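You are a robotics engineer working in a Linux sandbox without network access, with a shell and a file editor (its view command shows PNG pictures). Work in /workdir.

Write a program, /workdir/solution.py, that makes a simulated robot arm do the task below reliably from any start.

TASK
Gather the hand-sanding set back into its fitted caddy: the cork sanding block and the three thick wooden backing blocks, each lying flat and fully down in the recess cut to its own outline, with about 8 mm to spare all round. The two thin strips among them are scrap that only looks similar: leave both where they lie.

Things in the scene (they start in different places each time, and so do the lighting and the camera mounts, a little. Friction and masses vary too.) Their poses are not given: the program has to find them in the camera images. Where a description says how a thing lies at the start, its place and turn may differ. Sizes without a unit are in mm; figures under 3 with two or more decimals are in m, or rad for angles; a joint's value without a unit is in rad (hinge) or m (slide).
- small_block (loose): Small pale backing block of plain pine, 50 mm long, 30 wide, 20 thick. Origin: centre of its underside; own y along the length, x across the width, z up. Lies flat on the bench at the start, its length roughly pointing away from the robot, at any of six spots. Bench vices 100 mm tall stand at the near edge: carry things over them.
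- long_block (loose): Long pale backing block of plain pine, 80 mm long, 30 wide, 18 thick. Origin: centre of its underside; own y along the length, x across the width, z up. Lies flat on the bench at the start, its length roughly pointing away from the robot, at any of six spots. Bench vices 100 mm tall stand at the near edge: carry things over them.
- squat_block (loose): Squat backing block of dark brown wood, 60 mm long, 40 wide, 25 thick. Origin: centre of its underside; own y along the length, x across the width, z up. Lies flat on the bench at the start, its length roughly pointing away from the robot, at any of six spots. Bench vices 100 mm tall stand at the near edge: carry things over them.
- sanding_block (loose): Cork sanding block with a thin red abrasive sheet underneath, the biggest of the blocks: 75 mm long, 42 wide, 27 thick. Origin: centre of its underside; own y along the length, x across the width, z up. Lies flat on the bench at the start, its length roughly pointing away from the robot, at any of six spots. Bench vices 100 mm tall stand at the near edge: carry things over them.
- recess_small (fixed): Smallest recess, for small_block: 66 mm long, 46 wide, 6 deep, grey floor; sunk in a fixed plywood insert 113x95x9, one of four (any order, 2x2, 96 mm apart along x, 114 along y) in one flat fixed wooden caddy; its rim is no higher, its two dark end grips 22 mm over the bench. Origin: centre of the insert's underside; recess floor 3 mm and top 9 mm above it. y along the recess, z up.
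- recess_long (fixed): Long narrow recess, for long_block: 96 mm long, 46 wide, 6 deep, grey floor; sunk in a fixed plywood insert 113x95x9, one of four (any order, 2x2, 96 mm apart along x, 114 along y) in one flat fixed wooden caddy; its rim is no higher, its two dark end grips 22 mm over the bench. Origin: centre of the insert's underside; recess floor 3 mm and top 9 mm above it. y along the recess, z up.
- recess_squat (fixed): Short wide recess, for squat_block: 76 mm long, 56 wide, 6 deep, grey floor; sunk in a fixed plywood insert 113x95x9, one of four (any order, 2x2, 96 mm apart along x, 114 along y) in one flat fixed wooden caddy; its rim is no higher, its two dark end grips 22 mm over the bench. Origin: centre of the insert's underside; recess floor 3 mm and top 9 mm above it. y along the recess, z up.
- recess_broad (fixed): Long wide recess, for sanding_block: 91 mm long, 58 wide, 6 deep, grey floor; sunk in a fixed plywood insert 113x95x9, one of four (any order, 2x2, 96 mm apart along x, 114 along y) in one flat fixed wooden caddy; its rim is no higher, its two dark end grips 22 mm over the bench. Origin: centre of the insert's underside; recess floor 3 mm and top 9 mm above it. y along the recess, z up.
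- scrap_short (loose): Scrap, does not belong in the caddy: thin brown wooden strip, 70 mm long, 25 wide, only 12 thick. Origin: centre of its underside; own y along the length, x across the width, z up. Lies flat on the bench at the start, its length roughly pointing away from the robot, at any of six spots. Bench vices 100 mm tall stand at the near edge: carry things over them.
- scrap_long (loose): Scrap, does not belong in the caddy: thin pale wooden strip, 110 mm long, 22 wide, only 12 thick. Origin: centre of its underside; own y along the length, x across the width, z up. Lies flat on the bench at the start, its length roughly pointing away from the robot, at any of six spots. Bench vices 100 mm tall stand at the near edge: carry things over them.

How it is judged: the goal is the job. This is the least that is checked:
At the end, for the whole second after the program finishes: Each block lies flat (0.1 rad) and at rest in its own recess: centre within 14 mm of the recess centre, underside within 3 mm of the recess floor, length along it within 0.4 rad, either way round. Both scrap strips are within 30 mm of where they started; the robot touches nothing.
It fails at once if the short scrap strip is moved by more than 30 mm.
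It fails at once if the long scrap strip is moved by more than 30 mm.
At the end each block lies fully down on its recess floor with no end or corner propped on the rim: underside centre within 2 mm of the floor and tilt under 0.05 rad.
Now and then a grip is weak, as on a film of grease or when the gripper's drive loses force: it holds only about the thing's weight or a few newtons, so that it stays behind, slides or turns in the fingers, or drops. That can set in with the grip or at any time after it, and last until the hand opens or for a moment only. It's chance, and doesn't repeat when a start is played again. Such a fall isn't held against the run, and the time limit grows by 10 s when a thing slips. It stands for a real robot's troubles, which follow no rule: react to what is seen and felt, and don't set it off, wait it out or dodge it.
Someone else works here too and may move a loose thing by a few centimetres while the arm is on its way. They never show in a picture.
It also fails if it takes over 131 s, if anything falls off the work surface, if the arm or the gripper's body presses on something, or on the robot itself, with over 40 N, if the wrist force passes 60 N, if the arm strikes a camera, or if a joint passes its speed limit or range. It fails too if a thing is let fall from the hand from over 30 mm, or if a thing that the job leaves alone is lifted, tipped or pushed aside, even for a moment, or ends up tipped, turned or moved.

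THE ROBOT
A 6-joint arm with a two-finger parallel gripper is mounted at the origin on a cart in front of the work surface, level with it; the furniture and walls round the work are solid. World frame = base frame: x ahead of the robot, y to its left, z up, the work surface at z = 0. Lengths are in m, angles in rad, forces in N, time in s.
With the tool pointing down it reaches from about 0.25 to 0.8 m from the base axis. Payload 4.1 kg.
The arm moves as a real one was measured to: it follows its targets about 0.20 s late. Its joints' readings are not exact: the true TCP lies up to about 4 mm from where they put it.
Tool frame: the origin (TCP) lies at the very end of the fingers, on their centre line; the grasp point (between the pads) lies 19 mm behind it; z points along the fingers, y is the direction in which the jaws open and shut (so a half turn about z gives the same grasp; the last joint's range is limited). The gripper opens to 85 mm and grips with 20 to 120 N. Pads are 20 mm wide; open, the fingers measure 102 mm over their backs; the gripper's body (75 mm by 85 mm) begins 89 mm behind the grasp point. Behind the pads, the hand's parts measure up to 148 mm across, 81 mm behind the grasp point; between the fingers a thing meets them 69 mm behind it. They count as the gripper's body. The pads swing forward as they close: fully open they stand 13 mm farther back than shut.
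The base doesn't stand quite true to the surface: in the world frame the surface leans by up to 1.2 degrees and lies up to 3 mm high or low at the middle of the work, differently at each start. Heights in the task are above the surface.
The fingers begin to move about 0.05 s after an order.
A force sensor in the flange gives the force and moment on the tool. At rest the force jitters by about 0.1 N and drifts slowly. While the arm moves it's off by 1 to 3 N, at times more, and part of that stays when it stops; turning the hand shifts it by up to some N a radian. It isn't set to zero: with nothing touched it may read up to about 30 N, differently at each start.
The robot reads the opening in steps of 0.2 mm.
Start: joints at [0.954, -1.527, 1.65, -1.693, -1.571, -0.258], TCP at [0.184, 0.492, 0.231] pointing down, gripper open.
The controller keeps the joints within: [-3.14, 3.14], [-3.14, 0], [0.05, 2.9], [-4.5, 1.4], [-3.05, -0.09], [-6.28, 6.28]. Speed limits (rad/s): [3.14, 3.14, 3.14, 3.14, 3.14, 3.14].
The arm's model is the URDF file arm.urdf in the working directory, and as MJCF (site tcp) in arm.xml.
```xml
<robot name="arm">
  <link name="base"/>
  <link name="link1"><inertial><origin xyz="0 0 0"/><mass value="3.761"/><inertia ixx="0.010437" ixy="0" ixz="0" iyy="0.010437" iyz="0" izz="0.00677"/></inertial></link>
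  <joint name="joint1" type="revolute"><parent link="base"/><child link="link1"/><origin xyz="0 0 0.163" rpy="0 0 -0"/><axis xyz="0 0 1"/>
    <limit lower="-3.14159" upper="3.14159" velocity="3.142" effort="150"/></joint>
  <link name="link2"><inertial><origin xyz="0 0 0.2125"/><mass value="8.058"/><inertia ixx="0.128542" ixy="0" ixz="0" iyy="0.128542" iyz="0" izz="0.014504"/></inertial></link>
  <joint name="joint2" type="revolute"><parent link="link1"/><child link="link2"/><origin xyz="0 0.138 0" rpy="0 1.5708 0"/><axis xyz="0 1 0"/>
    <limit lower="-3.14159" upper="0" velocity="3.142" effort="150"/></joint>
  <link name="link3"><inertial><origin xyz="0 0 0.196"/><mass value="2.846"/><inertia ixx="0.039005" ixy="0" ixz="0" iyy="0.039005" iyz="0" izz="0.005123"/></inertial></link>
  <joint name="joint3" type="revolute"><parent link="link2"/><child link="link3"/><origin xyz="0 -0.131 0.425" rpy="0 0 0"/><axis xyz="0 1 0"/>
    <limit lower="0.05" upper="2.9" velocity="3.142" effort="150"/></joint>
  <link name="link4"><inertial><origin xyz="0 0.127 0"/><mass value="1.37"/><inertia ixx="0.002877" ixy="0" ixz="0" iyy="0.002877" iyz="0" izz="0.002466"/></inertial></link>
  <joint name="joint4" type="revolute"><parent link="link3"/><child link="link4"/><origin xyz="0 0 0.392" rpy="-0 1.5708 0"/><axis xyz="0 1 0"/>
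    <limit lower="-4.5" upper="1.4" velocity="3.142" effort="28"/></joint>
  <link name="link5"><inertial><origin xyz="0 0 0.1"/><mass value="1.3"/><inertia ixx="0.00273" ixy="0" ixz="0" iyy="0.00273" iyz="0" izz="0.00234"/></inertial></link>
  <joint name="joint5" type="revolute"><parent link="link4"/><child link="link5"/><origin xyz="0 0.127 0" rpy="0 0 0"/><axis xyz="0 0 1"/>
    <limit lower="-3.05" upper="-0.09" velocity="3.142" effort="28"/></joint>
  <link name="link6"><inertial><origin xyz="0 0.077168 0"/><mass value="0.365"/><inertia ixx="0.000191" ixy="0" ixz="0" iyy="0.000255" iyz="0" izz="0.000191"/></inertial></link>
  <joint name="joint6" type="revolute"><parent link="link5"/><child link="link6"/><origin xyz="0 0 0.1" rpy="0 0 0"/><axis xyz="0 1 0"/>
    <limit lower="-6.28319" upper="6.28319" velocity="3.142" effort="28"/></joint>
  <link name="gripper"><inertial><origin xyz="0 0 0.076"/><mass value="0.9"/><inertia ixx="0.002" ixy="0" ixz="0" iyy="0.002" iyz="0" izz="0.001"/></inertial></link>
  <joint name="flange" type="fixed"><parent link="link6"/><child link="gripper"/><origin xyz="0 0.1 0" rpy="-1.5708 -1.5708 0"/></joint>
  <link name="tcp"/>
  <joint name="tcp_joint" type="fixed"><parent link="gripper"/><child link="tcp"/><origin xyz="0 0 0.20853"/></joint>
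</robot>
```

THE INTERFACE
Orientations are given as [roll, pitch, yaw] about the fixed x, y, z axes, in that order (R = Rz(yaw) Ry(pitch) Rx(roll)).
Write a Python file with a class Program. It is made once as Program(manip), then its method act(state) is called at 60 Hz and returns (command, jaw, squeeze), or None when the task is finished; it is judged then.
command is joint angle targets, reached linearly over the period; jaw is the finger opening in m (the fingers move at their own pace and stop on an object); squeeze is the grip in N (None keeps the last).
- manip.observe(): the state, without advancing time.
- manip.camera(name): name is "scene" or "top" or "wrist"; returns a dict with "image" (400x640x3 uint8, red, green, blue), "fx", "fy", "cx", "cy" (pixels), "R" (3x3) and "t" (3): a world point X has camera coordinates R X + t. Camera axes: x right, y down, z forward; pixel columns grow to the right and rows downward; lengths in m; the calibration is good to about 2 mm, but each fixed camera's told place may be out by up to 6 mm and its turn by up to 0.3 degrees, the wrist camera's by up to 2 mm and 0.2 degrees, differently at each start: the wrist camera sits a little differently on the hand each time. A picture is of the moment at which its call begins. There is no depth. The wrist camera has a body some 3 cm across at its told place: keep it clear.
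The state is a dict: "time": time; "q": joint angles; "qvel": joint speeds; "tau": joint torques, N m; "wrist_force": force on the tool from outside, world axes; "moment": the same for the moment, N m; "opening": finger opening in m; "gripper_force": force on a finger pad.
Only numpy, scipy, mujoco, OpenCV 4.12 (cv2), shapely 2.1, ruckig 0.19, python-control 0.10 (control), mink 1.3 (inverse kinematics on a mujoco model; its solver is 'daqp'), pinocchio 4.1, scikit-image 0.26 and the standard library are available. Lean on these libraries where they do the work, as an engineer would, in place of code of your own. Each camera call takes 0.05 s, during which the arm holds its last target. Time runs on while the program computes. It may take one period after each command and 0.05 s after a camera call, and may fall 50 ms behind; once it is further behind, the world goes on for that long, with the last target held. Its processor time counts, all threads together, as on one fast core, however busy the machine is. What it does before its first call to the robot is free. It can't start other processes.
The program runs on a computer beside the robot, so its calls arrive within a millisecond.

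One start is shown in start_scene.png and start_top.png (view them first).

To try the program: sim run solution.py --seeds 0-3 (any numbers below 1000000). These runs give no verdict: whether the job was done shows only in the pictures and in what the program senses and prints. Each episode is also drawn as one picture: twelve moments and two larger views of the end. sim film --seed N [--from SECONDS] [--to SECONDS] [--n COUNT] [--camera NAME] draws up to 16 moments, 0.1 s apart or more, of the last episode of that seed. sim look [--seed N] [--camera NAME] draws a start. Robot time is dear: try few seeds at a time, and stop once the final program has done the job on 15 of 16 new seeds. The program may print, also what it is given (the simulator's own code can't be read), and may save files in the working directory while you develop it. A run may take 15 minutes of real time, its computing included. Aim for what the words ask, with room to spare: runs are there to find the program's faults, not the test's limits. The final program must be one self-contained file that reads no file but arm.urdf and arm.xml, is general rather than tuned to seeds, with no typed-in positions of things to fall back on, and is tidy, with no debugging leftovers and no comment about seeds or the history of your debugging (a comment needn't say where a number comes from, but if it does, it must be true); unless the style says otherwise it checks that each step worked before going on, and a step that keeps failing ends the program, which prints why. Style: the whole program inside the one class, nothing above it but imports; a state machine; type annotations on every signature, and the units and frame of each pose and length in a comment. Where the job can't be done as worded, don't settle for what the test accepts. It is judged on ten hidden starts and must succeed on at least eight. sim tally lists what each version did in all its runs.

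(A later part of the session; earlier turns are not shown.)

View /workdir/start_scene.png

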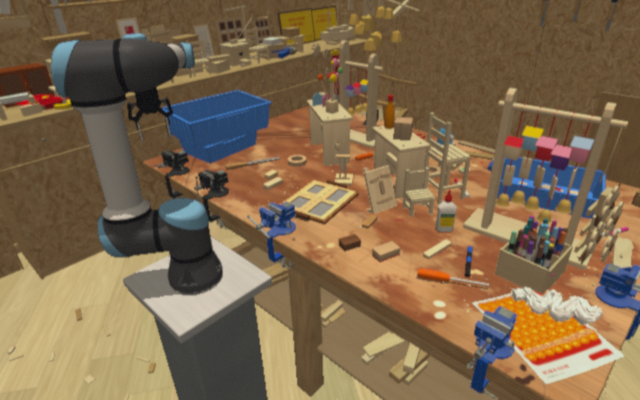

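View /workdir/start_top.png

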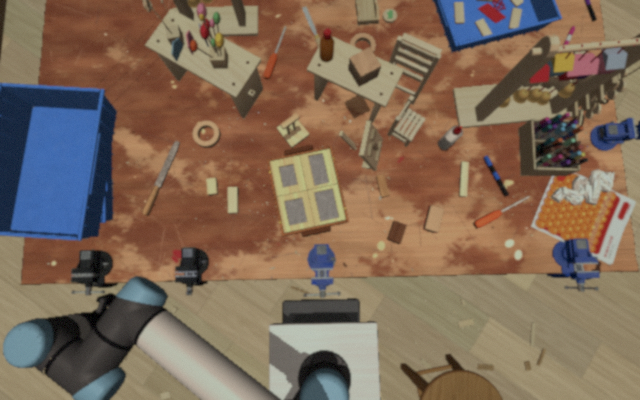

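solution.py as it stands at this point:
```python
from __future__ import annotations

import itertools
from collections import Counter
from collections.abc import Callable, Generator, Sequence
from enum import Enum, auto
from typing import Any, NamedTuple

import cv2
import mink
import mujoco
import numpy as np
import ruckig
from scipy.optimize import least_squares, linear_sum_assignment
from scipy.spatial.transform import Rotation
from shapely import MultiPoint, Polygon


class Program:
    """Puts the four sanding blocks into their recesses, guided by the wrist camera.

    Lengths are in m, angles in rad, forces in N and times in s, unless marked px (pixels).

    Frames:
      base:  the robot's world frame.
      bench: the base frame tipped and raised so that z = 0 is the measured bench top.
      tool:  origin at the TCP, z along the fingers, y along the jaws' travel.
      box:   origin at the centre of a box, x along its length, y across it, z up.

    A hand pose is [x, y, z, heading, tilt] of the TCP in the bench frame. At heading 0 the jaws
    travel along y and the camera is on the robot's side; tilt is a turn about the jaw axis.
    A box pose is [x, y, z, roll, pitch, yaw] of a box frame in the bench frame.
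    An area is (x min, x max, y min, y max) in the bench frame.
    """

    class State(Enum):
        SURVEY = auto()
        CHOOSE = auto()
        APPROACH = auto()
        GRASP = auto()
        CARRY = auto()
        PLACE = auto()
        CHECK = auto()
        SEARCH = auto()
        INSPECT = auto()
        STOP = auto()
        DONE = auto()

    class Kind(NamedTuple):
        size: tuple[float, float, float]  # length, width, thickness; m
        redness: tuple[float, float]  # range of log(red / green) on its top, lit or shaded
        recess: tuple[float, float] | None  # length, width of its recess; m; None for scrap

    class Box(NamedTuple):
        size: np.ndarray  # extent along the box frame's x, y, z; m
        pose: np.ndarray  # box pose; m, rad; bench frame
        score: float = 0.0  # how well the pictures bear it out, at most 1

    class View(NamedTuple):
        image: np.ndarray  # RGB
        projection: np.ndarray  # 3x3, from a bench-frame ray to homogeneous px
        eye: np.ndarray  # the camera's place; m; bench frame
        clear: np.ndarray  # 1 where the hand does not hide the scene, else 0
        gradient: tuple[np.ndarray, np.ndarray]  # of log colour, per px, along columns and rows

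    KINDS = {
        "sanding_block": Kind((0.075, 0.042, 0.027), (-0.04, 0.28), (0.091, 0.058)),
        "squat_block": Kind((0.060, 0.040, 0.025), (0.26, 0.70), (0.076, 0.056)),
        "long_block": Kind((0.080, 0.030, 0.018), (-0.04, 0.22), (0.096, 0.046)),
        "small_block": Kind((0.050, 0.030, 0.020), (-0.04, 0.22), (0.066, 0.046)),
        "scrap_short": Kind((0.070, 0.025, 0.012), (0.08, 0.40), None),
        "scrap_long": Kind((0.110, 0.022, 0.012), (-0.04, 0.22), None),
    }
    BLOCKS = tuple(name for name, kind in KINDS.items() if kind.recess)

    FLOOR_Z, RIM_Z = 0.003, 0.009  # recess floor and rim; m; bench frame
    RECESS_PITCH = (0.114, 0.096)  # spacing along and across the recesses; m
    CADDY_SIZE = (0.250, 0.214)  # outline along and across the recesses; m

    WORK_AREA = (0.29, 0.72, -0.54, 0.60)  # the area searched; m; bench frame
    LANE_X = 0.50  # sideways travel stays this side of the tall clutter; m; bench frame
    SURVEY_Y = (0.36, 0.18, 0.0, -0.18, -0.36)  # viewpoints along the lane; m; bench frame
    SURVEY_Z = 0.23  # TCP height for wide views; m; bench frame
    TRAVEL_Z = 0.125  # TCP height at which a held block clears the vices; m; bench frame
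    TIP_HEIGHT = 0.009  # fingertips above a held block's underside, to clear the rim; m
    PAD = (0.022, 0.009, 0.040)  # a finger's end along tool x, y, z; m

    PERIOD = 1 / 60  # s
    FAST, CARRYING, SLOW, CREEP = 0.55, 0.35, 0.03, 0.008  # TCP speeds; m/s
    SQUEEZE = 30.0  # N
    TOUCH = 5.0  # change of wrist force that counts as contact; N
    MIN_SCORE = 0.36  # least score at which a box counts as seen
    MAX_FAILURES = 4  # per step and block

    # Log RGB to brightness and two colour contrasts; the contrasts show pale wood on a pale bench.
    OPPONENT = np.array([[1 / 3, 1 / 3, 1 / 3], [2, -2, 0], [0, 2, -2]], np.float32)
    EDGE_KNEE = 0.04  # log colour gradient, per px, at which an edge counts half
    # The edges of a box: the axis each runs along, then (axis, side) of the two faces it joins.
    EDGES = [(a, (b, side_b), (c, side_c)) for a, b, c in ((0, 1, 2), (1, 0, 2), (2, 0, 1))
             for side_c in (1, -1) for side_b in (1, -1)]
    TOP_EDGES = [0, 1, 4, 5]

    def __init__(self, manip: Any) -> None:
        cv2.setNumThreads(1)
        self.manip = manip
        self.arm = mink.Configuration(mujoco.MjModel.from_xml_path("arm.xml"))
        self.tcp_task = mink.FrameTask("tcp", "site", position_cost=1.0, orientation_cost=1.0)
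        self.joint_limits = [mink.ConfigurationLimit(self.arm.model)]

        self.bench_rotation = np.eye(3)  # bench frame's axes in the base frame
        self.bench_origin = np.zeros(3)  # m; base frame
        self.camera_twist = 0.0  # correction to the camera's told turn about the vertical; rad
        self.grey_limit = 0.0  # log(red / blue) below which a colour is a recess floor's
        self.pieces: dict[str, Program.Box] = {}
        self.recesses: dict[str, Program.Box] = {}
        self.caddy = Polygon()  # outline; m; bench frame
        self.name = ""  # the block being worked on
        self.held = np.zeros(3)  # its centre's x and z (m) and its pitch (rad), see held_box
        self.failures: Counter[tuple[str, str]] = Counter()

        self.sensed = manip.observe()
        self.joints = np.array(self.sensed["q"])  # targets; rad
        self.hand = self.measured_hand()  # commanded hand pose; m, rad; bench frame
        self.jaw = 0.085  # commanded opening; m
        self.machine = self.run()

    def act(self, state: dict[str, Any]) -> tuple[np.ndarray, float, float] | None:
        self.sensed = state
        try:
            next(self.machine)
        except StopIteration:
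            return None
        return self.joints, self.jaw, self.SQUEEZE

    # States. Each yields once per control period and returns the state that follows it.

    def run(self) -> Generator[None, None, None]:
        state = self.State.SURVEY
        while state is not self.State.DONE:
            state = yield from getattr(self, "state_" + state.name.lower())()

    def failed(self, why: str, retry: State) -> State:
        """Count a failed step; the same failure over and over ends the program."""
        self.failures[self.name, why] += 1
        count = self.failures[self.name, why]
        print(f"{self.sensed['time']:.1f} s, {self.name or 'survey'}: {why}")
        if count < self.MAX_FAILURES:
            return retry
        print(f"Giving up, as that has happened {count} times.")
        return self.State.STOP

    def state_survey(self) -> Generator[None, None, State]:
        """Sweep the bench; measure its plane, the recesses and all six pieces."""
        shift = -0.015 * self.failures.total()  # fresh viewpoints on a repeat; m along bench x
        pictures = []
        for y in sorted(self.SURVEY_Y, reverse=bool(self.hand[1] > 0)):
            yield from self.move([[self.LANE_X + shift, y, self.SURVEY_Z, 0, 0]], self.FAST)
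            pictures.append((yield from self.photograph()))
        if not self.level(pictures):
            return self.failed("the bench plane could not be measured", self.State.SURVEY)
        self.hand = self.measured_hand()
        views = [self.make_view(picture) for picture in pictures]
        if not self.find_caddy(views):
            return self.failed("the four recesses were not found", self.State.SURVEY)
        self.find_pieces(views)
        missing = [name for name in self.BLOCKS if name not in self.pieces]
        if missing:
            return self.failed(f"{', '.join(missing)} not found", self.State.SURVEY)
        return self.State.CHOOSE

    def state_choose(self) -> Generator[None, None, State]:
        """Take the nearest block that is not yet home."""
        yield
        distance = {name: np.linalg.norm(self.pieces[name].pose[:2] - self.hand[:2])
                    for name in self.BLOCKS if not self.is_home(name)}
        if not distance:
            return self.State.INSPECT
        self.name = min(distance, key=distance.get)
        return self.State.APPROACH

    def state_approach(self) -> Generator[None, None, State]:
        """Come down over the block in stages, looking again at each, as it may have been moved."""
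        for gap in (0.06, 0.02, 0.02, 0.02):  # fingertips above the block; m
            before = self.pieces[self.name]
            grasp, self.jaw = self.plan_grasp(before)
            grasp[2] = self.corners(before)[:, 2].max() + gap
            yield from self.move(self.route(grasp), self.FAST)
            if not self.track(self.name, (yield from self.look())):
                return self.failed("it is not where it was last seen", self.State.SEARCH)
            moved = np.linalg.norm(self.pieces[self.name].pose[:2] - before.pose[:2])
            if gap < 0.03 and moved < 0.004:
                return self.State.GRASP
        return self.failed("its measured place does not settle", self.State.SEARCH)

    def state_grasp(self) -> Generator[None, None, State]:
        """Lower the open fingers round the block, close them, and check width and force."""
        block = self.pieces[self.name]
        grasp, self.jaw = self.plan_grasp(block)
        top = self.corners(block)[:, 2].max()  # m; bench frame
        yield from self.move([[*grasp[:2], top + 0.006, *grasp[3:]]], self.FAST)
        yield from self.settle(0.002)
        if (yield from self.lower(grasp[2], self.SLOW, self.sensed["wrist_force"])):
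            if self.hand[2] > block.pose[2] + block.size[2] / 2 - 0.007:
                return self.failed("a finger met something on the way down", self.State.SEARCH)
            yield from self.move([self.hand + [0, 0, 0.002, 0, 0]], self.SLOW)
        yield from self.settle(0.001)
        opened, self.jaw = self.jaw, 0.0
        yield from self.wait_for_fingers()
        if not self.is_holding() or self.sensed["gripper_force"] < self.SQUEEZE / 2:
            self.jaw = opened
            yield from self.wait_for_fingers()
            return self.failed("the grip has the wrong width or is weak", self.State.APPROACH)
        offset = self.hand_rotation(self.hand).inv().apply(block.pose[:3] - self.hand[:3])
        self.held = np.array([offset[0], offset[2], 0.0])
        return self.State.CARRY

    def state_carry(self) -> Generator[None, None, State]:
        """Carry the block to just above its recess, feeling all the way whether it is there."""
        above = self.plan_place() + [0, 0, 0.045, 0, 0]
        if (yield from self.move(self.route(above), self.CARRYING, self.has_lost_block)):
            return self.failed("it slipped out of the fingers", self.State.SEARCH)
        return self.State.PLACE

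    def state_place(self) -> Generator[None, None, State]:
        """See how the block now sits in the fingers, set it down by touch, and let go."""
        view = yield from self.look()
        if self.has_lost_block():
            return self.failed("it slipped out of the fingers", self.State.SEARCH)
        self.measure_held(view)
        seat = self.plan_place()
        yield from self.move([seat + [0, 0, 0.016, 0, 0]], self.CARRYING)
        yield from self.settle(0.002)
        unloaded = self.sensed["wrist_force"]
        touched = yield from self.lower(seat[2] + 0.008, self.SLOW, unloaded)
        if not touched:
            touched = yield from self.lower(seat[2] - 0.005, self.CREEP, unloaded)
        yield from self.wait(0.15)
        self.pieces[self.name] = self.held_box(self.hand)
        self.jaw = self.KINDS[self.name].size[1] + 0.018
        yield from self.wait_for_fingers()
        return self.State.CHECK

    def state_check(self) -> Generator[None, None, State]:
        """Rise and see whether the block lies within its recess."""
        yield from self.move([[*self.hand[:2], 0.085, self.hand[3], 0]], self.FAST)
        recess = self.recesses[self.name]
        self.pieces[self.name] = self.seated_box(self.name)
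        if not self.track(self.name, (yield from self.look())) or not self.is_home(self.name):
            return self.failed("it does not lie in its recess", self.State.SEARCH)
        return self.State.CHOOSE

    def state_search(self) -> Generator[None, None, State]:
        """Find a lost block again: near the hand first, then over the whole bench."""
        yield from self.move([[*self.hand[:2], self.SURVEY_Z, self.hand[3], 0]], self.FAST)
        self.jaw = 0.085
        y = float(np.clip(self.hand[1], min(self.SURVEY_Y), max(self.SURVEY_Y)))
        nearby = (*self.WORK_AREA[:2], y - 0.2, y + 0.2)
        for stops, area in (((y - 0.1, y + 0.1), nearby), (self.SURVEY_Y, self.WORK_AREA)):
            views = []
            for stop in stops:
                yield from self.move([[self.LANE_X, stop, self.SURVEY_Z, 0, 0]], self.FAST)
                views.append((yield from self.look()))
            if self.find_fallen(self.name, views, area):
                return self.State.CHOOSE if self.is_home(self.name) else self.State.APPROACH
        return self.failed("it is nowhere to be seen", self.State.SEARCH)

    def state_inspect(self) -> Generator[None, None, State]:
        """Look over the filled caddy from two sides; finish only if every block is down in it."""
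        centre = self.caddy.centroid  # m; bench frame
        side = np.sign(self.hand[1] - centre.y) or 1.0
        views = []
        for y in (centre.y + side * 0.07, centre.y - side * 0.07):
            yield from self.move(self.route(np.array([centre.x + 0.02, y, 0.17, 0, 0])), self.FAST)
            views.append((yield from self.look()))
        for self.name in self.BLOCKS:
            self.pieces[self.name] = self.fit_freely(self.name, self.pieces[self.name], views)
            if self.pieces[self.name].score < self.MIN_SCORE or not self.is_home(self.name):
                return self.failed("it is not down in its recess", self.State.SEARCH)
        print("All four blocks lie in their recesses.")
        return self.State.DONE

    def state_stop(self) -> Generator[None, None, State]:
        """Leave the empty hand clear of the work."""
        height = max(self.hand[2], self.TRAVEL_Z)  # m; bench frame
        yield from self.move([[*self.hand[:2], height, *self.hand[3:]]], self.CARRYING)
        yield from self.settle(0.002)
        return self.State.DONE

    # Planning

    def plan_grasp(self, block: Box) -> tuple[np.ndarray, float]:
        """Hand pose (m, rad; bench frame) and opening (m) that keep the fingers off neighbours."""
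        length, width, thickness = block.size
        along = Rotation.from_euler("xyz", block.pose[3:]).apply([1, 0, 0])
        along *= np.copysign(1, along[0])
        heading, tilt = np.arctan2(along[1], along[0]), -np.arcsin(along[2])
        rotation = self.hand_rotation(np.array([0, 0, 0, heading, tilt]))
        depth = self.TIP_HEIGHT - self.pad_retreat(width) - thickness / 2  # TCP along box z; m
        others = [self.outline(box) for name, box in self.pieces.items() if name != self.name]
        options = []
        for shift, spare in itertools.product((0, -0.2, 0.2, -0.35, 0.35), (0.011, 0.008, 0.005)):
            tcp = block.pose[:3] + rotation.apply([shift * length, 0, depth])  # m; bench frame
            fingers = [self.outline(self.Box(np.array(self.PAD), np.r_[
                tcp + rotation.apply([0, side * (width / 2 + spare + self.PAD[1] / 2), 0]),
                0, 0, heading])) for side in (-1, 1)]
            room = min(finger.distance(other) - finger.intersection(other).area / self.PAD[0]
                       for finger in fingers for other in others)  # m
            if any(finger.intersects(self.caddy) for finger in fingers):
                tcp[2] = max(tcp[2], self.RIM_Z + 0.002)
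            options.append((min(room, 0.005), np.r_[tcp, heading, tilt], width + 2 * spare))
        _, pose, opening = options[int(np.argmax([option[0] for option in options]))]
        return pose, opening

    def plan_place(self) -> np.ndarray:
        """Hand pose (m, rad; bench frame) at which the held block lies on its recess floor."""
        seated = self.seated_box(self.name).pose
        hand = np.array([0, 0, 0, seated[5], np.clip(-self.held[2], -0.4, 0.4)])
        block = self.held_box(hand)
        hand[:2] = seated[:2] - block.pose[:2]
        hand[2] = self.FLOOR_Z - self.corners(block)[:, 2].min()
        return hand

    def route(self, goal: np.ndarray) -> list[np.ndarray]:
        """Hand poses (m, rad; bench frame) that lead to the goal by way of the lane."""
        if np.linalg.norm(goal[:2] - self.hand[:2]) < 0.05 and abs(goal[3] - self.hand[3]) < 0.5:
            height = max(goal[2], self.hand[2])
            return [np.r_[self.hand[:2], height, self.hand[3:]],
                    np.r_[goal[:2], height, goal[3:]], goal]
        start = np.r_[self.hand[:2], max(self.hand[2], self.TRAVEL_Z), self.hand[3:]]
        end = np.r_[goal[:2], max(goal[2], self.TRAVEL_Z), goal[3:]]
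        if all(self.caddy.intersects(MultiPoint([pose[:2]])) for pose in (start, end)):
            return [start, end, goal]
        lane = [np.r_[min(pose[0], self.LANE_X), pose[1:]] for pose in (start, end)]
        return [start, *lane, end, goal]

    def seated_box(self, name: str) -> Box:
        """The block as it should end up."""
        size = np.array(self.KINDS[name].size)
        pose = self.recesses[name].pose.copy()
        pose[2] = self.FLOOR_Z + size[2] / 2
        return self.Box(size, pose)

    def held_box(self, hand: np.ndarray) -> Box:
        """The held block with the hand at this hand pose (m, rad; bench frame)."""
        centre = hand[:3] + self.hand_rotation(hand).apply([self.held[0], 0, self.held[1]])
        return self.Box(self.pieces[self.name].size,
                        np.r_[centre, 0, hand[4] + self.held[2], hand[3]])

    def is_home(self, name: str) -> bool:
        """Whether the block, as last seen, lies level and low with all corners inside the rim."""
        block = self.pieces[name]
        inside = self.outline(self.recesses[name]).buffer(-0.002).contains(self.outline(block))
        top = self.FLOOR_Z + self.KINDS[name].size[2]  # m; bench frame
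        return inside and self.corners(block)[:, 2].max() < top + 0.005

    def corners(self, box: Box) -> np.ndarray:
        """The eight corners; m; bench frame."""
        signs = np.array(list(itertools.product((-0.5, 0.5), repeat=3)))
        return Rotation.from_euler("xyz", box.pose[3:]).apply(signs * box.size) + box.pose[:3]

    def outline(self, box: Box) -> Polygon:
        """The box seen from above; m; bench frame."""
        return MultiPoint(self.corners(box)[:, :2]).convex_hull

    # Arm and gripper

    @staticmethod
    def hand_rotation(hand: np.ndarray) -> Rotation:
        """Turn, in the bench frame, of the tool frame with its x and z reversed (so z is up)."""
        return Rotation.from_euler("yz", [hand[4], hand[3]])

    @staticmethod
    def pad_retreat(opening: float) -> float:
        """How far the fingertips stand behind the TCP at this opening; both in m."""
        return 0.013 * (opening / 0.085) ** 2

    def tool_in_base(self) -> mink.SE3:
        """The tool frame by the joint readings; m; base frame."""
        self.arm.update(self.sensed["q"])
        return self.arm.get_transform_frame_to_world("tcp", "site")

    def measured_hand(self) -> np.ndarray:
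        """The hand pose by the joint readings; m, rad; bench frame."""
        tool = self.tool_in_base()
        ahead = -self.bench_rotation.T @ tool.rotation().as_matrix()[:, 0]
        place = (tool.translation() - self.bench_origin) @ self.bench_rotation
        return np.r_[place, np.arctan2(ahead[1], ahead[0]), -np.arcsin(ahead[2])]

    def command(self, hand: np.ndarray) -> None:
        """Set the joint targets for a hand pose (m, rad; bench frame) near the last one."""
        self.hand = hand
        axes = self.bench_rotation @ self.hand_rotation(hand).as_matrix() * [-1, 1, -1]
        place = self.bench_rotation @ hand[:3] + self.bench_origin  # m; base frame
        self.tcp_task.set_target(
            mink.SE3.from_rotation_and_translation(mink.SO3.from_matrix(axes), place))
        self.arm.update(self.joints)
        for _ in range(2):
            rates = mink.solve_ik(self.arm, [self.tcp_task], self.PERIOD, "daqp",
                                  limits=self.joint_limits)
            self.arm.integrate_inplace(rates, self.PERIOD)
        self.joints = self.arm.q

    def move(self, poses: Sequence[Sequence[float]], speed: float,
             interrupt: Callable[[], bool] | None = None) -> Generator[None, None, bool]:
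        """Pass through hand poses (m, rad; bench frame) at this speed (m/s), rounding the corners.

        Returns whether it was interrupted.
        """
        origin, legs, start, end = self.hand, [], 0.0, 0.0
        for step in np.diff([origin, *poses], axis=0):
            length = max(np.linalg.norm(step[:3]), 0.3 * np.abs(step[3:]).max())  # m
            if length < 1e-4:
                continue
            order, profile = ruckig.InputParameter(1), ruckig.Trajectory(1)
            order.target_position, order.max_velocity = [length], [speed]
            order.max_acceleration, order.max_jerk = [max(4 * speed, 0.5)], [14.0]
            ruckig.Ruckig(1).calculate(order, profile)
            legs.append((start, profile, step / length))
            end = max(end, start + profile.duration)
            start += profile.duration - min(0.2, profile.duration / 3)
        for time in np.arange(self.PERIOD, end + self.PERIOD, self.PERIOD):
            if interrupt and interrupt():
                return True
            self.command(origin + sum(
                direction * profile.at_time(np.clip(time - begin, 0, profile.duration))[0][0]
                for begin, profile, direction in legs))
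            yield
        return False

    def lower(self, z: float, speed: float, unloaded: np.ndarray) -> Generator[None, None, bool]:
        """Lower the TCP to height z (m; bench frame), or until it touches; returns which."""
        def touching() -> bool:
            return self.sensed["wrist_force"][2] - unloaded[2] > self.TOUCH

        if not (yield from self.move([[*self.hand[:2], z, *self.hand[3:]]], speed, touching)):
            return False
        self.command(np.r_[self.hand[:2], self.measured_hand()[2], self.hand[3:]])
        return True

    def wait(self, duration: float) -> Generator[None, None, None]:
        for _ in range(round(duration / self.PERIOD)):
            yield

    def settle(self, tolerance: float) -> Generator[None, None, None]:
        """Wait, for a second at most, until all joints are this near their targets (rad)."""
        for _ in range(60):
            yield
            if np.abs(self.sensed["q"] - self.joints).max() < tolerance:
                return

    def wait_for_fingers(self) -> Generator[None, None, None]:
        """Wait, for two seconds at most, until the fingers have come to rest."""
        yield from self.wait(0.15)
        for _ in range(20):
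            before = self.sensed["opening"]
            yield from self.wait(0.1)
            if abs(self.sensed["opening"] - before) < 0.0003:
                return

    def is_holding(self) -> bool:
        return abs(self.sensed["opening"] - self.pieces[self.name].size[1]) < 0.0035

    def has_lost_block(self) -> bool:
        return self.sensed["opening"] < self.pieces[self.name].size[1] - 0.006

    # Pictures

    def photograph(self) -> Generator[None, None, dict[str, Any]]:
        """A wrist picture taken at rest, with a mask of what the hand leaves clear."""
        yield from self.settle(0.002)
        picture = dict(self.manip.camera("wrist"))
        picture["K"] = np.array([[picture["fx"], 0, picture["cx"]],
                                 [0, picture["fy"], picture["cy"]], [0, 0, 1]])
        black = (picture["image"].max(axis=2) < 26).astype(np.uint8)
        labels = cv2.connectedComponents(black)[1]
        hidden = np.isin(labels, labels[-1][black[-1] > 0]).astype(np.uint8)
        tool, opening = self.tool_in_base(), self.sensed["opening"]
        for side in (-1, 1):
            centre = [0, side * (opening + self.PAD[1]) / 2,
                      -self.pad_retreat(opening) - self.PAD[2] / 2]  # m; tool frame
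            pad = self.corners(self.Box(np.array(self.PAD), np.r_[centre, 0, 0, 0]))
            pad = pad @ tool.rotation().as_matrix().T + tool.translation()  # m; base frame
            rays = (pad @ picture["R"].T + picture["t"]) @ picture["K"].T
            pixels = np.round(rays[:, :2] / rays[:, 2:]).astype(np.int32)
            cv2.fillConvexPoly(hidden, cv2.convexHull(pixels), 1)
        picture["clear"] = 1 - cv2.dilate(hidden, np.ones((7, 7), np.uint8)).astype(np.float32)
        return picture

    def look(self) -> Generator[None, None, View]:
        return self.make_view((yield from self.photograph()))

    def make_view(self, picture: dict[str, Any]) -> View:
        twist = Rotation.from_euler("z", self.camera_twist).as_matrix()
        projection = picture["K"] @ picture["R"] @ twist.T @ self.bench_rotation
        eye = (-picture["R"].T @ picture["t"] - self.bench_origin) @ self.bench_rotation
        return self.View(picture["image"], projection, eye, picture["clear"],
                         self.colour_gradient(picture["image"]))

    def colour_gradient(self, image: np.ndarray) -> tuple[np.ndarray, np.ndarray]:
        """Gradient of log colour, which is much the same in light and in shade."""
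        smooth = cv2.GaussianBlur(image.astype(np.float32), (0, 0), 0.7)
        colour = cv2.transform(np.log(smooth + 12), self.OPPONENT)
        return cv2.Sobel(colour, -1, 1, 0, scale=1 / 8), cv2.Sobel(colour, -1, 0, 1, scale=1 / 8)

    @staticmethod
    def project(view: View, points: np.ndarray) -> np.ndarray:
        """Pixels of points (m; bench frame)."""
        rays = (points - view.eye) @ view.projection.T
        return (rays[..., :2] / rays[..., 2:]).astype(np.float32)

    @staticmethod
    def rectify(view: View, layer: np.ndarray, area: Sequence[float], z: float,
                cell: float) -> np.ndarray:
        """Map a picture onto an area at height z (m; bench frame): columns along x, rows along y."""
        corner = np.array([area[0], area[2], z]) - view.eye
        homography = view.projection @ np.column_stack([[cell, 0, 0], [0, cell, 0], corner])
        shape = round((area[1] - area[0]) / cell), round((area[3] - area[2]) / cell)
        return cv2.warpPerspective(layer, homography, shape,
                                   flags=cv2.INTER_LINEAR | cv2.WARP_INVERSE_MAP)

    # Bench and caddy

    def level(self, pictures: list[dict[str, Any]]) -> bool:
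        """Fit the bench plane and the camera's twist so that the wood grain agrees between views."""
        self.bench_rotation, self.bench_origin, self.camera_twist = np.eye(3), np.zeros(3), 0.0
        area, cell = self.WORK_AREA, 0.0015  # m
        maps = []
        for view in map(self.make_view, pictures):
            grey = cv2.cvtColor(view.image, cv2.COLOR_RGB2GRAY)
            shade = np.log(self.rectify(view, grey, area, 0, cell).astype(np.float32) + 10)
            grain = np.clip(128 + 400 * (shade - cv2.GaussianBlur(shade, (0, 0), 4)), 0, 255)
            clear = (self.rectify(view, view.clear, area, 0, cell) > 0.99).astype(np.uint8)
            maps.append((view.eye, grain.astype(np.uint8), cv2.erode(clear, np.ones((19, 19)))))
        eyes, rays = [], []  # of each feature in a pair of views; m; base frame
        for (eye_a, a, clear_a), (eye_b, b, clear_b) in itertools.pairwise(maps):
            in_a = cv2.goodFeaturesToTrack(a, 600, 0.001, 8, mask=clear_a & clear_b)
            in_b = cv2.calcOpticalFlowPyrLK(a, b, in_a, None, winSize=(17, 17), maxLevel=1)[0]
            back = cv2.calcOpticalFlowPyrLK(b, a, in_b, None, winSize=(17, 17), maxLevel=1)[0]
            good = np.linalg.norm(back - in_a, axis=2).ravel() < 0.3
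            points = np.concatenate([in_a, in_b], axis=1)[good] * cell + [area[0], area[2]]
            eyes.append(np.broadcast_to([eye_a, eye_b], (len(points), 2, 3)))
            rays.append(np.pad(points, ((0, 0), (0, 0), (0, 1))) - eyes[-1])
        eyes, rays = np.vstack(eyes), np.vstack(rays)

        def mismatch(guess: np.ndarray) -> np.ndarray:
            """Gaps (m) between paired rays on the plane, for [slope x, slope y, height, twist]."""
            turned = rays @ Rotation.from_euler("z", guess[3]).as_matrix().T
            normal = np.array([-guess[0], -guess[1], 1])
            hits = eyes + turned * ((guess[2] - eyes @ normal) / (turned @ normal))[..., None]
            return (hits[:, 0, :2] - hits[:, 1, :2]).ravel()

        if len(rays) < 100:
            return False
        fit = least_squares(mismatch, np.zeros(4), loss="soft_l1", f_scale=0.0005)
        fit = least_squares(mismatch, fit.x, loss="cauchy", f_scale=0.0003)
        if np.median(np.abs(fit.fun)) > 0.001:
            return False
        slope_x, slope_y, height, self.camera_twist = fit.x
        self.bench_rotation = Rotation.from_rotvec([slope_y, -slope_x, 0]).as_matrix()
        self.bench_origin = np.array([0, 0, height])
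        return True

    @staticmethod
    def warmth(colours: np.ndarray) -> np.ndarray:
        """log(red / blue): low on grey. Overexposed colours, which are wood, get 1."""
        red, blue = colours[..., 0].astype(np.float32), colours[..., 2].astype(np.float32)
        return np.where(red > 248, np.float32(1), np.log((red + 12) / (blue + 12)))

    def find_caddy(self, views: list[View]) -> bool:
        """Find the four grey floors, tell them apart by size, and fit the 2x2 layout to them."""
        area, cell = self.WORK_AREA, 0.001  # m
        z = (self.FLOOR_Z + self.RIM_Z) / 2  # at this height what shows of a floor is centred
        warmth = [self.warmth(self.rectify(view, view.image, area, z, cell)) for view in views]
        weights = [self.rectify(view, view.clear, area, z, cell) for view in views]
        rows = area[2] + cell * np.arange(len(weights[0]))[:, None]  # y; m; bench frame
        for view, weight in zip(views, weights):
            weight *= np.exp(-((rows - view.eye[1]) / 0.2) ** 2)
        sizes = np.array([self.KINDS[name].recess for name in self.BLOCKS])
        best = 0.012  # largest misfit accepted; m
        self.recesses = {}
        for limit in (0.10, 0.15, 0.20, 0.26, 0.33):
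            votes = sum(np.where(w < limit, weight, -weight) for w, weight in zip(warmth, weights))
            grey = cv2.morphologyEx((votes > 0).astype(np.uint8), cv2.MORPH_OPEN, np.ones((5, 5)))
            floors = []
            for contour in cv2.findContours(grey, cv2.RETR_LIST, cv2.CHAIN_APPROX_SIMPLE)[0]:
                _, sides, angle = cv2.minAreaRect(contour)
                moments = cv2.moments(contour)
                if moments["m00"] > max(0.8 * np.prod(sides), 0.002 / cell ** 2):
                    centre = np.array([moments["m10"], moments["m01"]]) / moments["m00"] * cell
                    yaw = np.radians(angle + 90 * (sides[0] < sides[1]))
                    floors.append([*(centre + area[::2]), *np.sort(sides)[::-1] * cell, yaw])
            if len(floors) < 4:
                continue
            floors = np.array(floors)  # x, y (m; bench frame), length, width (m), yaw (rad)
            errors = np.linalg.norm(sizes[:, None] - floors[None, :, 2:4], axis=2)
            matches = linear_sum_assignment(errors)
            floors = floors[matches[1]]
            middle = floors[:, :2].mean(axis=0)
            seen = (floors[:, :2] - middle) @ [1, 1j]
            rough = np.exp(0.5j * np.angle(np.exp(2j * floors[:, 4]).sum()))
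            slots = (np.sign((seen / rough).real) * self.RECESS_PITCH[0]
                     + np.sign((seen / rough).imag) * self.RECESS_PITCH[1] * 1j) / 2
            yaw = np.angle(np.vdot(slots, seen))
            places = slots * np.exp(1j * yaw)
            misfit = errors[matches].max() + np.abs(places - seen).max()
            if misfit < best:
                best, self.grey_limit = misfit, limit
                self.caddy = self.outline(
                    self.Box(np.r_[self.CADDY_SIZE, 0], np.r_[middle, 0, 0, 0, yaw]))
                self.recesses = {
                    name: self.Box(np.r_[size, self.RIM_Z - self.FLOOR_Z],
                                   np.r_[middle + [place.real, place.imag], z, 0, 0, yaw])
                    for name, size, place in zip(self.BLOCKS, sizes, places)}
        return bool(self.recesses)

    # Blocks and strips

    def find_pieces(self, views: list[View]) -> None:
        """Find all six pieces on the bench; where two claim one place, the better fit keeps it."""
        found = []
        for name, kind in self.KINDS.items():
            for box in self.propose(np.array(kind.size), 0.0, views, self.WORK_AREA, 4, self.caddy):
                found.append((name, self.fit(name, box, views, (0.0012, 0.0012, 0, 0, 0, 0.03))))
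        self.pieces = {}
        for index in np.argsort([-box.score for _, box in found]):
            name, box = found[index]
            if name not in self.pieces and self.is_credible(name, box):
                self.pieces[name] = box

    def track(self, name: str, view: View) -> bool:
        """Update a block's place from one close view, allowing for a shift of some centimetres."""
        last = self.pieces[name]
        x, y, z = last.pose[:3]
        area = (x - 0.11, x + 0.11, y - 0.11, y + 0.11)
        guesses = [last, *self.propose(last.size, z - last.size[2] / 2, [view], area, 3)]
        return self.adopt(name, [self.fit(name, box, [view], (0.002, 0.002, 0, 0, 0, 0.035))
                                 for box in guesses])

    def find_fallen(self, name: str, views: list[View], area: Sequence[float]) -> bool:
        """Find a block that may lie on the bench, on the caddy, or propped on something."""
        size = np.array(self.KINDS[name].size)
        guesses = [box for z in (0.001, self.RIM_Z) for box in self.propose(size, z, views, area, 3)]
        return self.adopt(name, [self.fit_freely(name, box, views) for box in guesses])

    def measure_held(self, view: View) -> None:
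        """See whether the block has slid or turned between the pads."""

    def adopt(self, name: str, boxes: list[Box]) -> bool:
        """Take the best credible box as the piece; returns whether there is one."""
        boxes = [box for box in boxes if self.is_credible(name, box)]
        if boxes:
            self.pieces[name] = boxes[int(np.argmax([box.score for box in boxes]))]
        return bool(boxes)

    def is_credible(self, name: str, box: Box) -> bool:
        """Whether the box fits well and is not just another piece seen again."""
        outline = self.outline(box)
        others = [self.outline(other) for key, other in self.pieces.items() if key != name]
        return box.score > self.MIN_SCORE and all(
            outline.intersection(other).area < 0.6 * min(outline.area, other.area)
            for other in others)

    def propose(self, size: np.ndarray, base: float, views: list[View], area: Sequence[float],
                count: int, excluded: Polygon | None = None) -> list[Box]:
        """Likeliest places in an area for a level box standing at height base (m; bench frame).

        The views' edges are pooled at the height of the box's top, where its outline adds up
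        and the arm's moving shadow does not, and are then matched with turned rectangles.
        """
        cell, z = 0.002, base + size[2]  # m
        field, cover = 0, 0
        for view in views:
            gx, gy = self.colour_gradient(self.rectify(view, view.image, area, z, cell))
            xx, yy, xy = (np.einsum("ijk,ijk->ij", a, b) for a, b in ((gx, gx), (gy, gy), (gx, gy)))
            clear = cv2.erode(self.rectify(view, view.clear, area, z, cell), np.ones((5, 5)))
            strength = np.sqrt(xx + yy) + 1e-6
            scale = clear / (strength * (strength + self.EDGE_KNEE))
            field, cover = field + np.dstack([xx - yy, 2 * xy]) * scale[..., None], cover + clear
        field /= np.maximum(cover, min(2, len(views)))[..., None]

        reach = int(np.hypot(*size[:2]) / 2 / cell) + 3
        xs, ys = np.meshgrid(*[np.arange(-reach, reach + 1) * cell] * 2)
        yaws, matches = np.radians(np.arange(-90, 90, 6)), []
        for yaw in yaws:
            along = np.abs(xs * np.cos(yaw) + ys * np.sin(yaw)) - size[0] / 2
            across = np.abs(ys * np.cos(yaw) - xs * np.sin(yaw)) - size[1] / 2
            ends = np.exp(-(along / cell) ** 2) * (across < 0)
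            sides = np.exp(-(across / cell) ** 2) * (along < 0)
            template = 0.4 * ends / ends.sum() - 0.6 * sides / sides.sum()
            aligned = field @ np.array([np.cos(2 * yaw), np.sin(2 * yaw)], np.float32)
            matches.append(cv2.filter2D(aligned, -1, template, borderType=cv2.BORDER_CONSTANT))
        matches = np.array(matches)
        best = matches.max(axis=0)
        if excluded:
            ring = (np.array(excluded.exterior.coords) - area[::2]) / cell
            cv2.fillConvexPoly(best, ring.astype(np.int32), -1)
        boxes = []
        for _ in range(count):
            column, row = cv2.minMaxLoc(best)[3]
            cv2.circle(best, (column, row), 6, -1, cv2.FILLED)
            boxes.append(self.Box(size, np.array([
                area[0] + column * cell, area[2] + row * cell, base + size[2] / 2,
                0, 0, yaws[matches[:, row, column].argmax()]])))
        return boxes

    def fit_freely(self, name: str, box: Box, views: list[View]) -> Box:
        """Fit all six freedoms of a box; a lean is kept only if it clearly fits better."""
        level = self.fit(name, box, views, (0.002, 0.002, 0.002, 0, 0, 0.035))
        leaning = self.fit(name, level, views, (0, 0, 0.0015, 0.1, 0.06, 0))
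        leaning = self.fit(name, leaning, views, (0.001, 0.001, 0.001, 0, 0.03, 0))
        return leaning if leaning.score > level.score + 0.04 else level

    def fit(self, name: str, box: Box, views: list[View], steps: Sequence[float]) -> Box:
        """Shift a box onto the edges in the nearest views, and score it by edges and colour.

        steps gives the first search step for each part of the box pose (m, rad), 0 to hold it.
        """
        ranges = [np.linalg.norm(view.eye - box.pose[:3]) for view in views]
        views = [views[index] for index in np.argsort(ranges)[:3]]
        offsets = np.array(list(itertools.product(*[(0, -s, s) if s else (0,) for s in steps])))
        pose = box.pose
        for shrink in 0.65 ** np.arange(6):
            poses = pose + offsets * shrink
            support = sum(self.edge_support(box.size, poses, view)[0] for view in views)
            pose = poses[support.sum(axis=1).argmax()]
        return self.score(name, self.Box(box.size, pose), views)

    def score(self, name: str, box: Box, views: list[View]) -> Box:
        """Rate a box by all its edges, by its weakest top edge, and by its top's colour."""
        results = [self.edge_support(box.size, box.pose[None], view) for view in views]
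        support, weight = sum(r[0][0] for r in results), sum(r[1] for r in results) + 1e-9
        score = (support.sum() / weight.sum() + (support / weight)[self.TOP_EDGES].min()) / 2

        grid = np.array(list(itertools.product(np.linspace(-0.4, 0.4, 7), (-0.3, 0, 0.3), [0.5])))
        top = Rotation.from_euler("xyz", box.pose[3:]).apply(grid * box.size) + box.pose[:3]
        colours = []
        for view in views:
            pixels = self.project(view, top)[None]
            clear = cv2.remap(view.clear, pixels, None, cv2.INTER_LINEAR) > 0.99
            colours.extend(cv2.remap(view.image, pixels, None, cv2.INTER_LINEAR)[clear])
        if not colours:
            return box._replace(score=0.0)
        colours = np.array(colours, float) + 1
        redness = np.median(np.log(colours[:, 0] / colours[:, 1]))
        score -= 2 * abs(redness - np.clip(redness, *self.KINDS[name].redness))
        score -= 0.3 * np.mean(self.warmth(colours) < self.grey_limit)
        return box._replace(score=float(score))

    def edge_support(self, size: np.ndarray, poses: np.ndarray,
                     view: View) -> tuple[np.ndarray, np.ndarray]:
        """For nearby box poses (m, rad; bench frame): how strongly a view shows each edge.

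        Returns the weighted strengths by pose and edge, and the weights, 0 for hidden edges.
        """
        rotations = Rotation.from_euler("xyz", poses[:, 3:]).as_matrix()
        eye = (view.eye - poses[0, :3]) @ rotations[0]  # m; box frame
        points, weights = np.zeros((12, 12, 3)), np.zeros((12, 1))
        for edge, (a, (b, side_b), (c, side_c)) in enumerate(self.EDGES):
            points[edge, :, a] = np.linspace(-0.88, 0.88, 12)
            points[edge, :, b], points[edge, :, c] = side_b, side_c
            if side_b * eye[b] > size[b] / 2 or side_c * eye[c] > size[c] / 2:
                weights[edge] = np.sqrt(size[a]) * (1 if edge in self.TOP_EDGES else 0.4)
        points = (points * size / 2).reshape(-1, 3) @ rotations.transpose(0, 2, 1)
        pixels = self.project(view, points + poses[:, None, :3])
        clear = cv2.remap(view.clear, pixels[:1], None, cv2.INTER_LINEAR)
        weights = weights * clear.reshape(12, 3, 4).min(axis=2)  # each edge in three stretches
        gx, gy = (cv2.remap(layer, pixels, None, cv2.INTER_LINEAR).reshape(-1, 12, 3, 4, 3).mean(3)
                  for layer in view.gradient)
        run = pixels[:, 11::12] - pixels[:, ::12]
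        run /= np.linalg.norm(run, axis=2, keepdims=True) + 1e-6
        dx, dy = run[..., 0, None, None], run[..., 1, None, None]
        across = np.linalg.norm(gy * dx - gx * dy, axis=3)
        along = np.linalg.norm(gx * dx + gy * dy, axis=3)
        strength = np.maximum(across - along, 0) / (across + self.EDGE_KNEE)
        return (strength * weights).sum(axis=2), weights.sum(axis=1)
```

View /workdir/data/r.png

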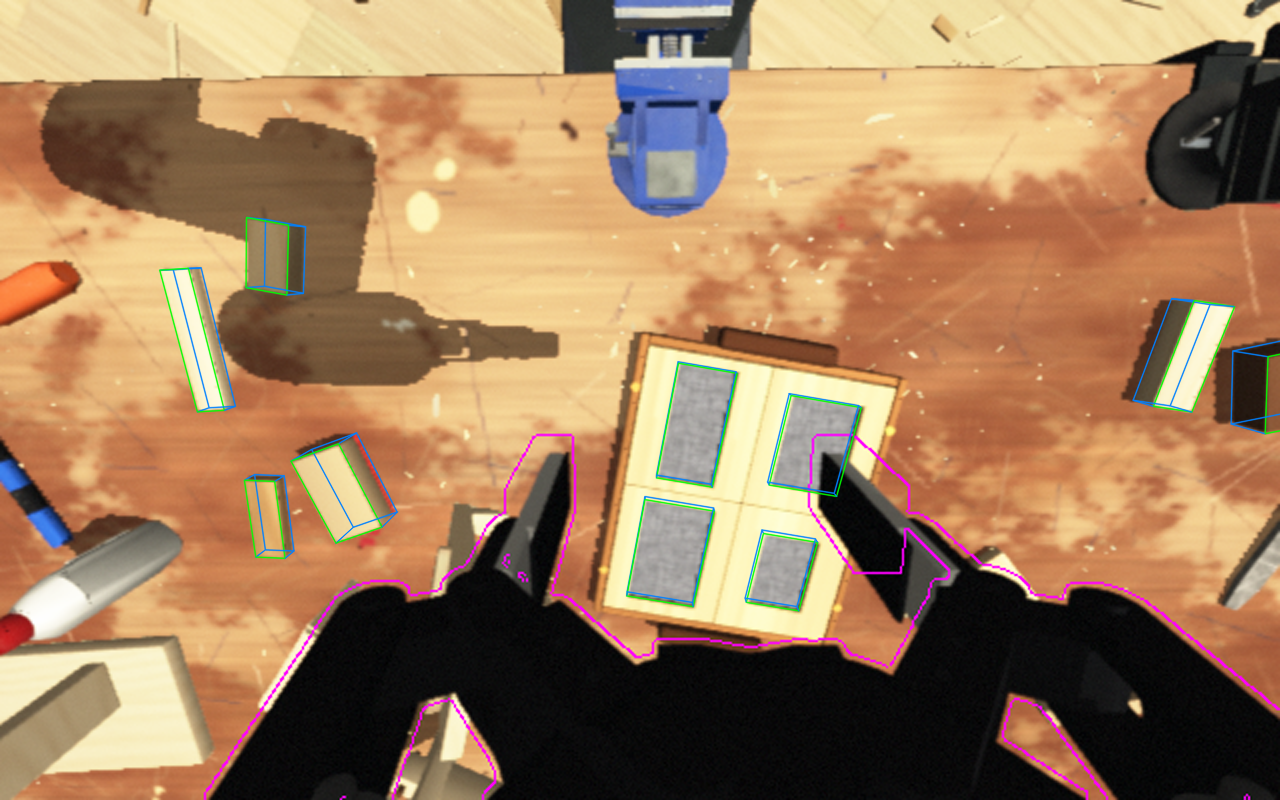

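```bash
cd /workdir; python - <<'E'
s=open('solution.py').read()
s=s.replace("PAD = (0.022, 0.009, 0.040)  # a finger's end along","PAD = (0.022, 0.009, 0.070)  # a finger along")
s=s.replace("best, self.grey_limit = misfit, limit\n","best, self.grey_limit = misfit, min(limit, 0.2)\n")
s=s.replace("        recess = self.recesses[self.name]\n        self.pieces[self.name] = self.seated","        self.pieces[self.name] = self.seated")
open('solution.py','w').write(s)
E
cat > dev/go.sh <<'E'
cd /workdir; cat solution.py dev/tail.py $2 > dev/logged.py; sim run dev/logged.py --seeds $1
E
bash dev/go.sh 2-3
```

```text
seed 2: ran (74.76 s, 2.98 s of it while the program computed)
  peaks (forces smoothed over 0.04 s; joint_speed as a share of its limit): {'wrist_N': 11.17, 'joint_speed': 0.75}; upsets: ['small_block was moved 19 mm at 8.8 s']
  printed:
    6.5 SURVEY tag 276205 grey 0.2 long_bl(484.2,389.9,0.0 rpy 0.00 0.00 -0.15 s0.84) sanding(591.0,-259.0,0.0 rpy 0.00 0.00 0.35 s0.74) scrap_s(620.7,-332.3,0.0 rpy 0.00 0.00 -0.04 s0.67) scrap_l(471.0,-362.9,0.0 rpy 0.00 0.00 0.06 s0.67) small_b(408.3,-288.9,0.0 rpy 0.00 0.00 -0.18 s0.66) squat_b(507.3,462.7,0.0 rpy 0.00 0.00 0.21 s0.58)
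    10.6 APPROACH small_block (424.9,-299.3,0.0 rpy 0.00 0.00 -0.16 s0.61) [0.05 0.03 0.02]
    18.1 PLACE held [-0.     2.619  0.   ] from [-0.     2.619  0.   ] under 8.6
    19.0 CHECK small off(1.3,0.4) z0.0 yaw-0.003 rp0.00,0.00 s0.77
    22.4 APPROACH long_block (485.3,389.6,0.0 rpy 0.00 0.00 -0.17 s0.81) [0.08  0.03  0.018]
    29.3 PLACE held [0.    1.619 0.   ] from [0.    1.619 0.   ] under 9.9
    30.2 CHECK long_ off(1.0,0.6) z0.0 yaw0.001 rp0.00,0.00 s0.77
    33.7 APPROACH sanding_block (591.7,-260.5,0.0 rpy 0.00 0.00 0.35 s0.68) [0.075 0.042 0.027]
    41.4 PLACE held [0.    7.674 0.   ] from [0.    7.674 0.   ] under 8.5
    42.3 CHECK sandi off(1.1,0.4) z0.0 yaw0.009 rp0.00,0.00 s0.68
    46.2 APPROACH squat_block (508.8,463.5,0.0 rpy 0.00 0.00 0.24 s0.48) [0.06  0.04  0.025]
    53.5 PLACE held [0.    6.379 0.   ] from [0.    6.379 0.   ] under 9.6
    54.4 CHECK squat off(1.1,0.4) z-0.0 yaw-0.004 rp0.00,0.00 s0.81
    56.8 s, long_block: it is not down in its recess
    56.8 INSPECT sandi off(0.7,0.8) z0.6 yaw0.009 rp0.00,0.00 s0.64 | squat off(-0.4,1.3) z2.9 yaw0.001 rp0.00,0.00 s0.85 | long_ off(-0.2,1.1) z5.3 yaw0.005 rp0.00,0.00 s0.77 | small off(1.3,0.4) z0.0 yaw-0.003 rp0.00,0.00 s0.77
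    59.7 SEARCH long_block (540.5,26.8,5.0 rpy 0.00 0.00 -0.17 s0.70) [0.08  0.03  0.018]
    62.3 s, long_block: it is not down in its recess
    62.3 INSPECT sandi off(0.7,1.0) z0.4 yaw0.005 rp0.00,0.00 s0.64 | squat off(-0.4,1.3) z2.6 yaw0.001 rp0.00,0.00 s0.85 | long_ off(-0.1,0.9) z6.1 yaw0.008 rp0.00,0.00 s0.77 | small off(1.3,0.4) z0.0 yaw-0.003 rp0.00,0.00 s0.77
    65.2 SEARCH long_block (540.5,26.8,5.0 rpy 0.00 0.00 -0.17 s0.70) [0.08  0.03  0.018]
    67.8 s, long_block: it is not down in its recess
    67.8 INSPECT sandi off(1.0,0.9) z0.1 yaw0.004 rp0.00,0.00 s0.64 | squat off(-0.4,1.3) z2.8 yaw0.007 rp0.00,0.00 s0.85 | long_ off(-0.0,1.1) z6.8 yaw0.004 rp0.00,0.00 s0.77 | small off(1.3,0.4) z0.0 yaw-0.003 rp0.00,0.00 s0.77
    70.7 SEARCH long_block (540.5,26.8,5.0 rpy 0.00 0.00 -0.17 s0.70) [0.08  0.03  0.018]
    73.2 s, long_block: it is not down in its recess
    Giving up, as that has happened 4 times.
    73.2 INSPECT sandi off(1.0,0.9) z-0.5 yaw0.011 rp0.00,0.00 s0.64 | squat off(-0.4,1.1) z3.0 yaw0.003 rp0.00,0.00 s0.85 | long_ off(-0.2,1.2) z6.6 yaw0.006 rp0.00,0.00 s0.77 | small off(1.3,0.4) z0.0 yaw-0.003 rp0.00,0.00 s0.77
seed 3: ran (91.18 s, 4.12 s of it while the program computed)
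  peaks (forces smoothed over 0.04 s; joint_speed as a share of its limit): {'wrist_N': 11.68, 'joint_speed': 0.75}; upsets: ['small_block was moved 25 mm at 5.2 s']
  printed:
    6.5 SURVEY tag 276205 grey 0.2 long_bl(364.3,284.9,0.0 rpy 0.00 0.00 0.27 s0.73) scrap_l(547.2,-205.2,0.0 rpy 0.00 0.00 -0.27 s0.70) scrap_s(411.2,-302.3,0.0 rpy 0.00 0.00 -0.03 s0.56) sanding(408.8,-234.9,0.0 rpy 0.00 0.00 0.00 s0.51) squat_b(527.2,346.9,0.0 rpy 0.00 0.00 -0.05 s0.50) small_b(512.1,-335.1,0.0 rpy 0.00 0.00 -0.09 s0.50)
    10.7 APPROACH small_block (512.4,-335.7,0.0 rpy 0.00 0.00 -0.09 s0.54) [0.05 0.03 0.02]
    17.9 PLACE held [0.    2.619 0.   ] from [0.    2.619 0.   ] under 8.7
    18.8 CHECK small off(1.3,-0.5) z0.0 yaw-0.012 rp0.00,0.00 s0.52
    21.9 APPROACH long_block (363.9,285.7,0.0 rpy 0.00 0.00 0.27 s0.55) [0.08  0.03  0.018]
    28.3 PLACE held [0.    1.619 0.   ] from [0.    1.619 0.   ] under 9.5
    29.2 CHECK long_ off(1.6,-0.5) z0.0 yaw-0.007 rp0.00,0.00 s0.55
    32.4 APPROACH squat_block (528.0,347.3,0.0 rpy 0.00 0.00 -0.04 s0.43) [0.06  0.04  0.025]
    39.9 PLACE held [0.    6.379 0.   ] from [0.    6.379 0.   ] under 9.3
    40.8 CHECK squat off(1.0,-0.2) z-0.0 yaw-0.005 rp0.00,0.00 s0.53
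    44.1 APPROACH sanding_block (406.5,-235.2,0.0 rpy 0.00 0.00 0.01 s0.41) [0.075 0.042 0.027]
    51.6 PLACE held [0.    7.674 0.   ] from [0.    7.674 0.   ] under 9.9
    52.5 s, sanding_block: it does not lie in its recess
    52.5 CHECK sandi off(0.0,0.0) z0.0 yaw0.000 rp0.00,0.00 s0.00
    61.6 SEARCH sanding_block (635.7,136.0,10.9 rpy 0.00 0.00 -0.05 s0.61) [0.075 0.042 0.027]
    65.5 APPROACH sanding_block (634.0,134.9,10.9 rpy 0.00 0.00 -0.05 s0.51) [0.075 0.042 0.027]
    70.4 PLACE held [0.    7.674 0.   ] from [0.    7.674 0.   ] under 11.2
    71.3 CHECK sandi off(1.4,-0.6) z0.0 yaw0.019 rp0.00,0.00 s0.45
    73.6 s, sanding_block: it is not down in its recess
    73.6 INSPECT sandi off(-0.6,-0.4) z6.0 yaw-0.012 rp-0.01,-0.16 s0.42 | squat off(1.0,-0.2) z-0.0 yaw-0.005 rp0.00,0.00 s0.53 | long_ off(1.6,-0.5) z0.0 yaw-0.007 rp0.00,0.00 s0.55 | small off(1.3,-0.5) z0.0 yaw-0.012 rp0.00,0.00 s0.52
    76.4 SEARCH sanding_block (637.8,135.1,7.6 rpy 0.00 0.00 -0.04 s0.61) [0.075 0.042 0.027]
    78.9 s, sanding_block: it is not down in its recess
    78.9 INSPECT sandi off(5.2,-0.8) z6.4 yaw-0.007 rp-0.03,-0.09 s0.54 | squat off(1.0,-0.2) z-0.0 yaw-0.005 rp0.00,0.00 s0.53 | long_ off(1.6,-0.5) z0.0 yaw-0.007 rp0.00,0.00 s0.55 | small off(1.3,-0.5) z0.0 yaw-0.012 rp0.00,0.00 s0.52
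    81.7 SEARCH sanding_block (637.8,135.1,7.6 rpy 0.00 0.00 -0.04 s0.61) [0.075 0.042 0.027]
    84.2 s, long_block: it is not down in its recess
    84.2 INSPECT sandi off(3.0,-0.3) z3.3 yaw-0.011 rp0.00,0.00 s0.41 | squat off(0.3,-0.7) z3.4 yaw-0.008 rp0.00,0.00 s0.62 | long_ off(0.0,-0.5) z5.3 yaw-0.001 rp0.00,0.00 s0.74 | small off(1.3,-0.5) z0.0 yaw-0.012 rp0.00,0.00 s0.52
    87.1 SEARCH long_block (521.0,139.9,7.6 rpy 0.00 0.00 -0.04 s0.58) [0.08  0.03  0.018]
    All four blocks lie in their recesses.
    89.5 INSPECT sandi off(3.0,-0.3) z2.9 yaw-0.011 rp0.00,0.00 s0.41 | squat off(0.3,-0.8) z3.4 yaw-0.008 rp0.00,0.00 s0.63 | long_ off(-0.2,-0.5) z4.9 yaw-0.000 rp0.00,0.00 s0.73 | small off(-0.0,-0.9) z4.3 yaw-0.012 rp0.00,0.00 s0.69
seed 2 drawn, picture: /workdir/pics/film_7_2.png
seed 3 drawn, picture: /workdir/pics/film_7_3.png
2 run
```

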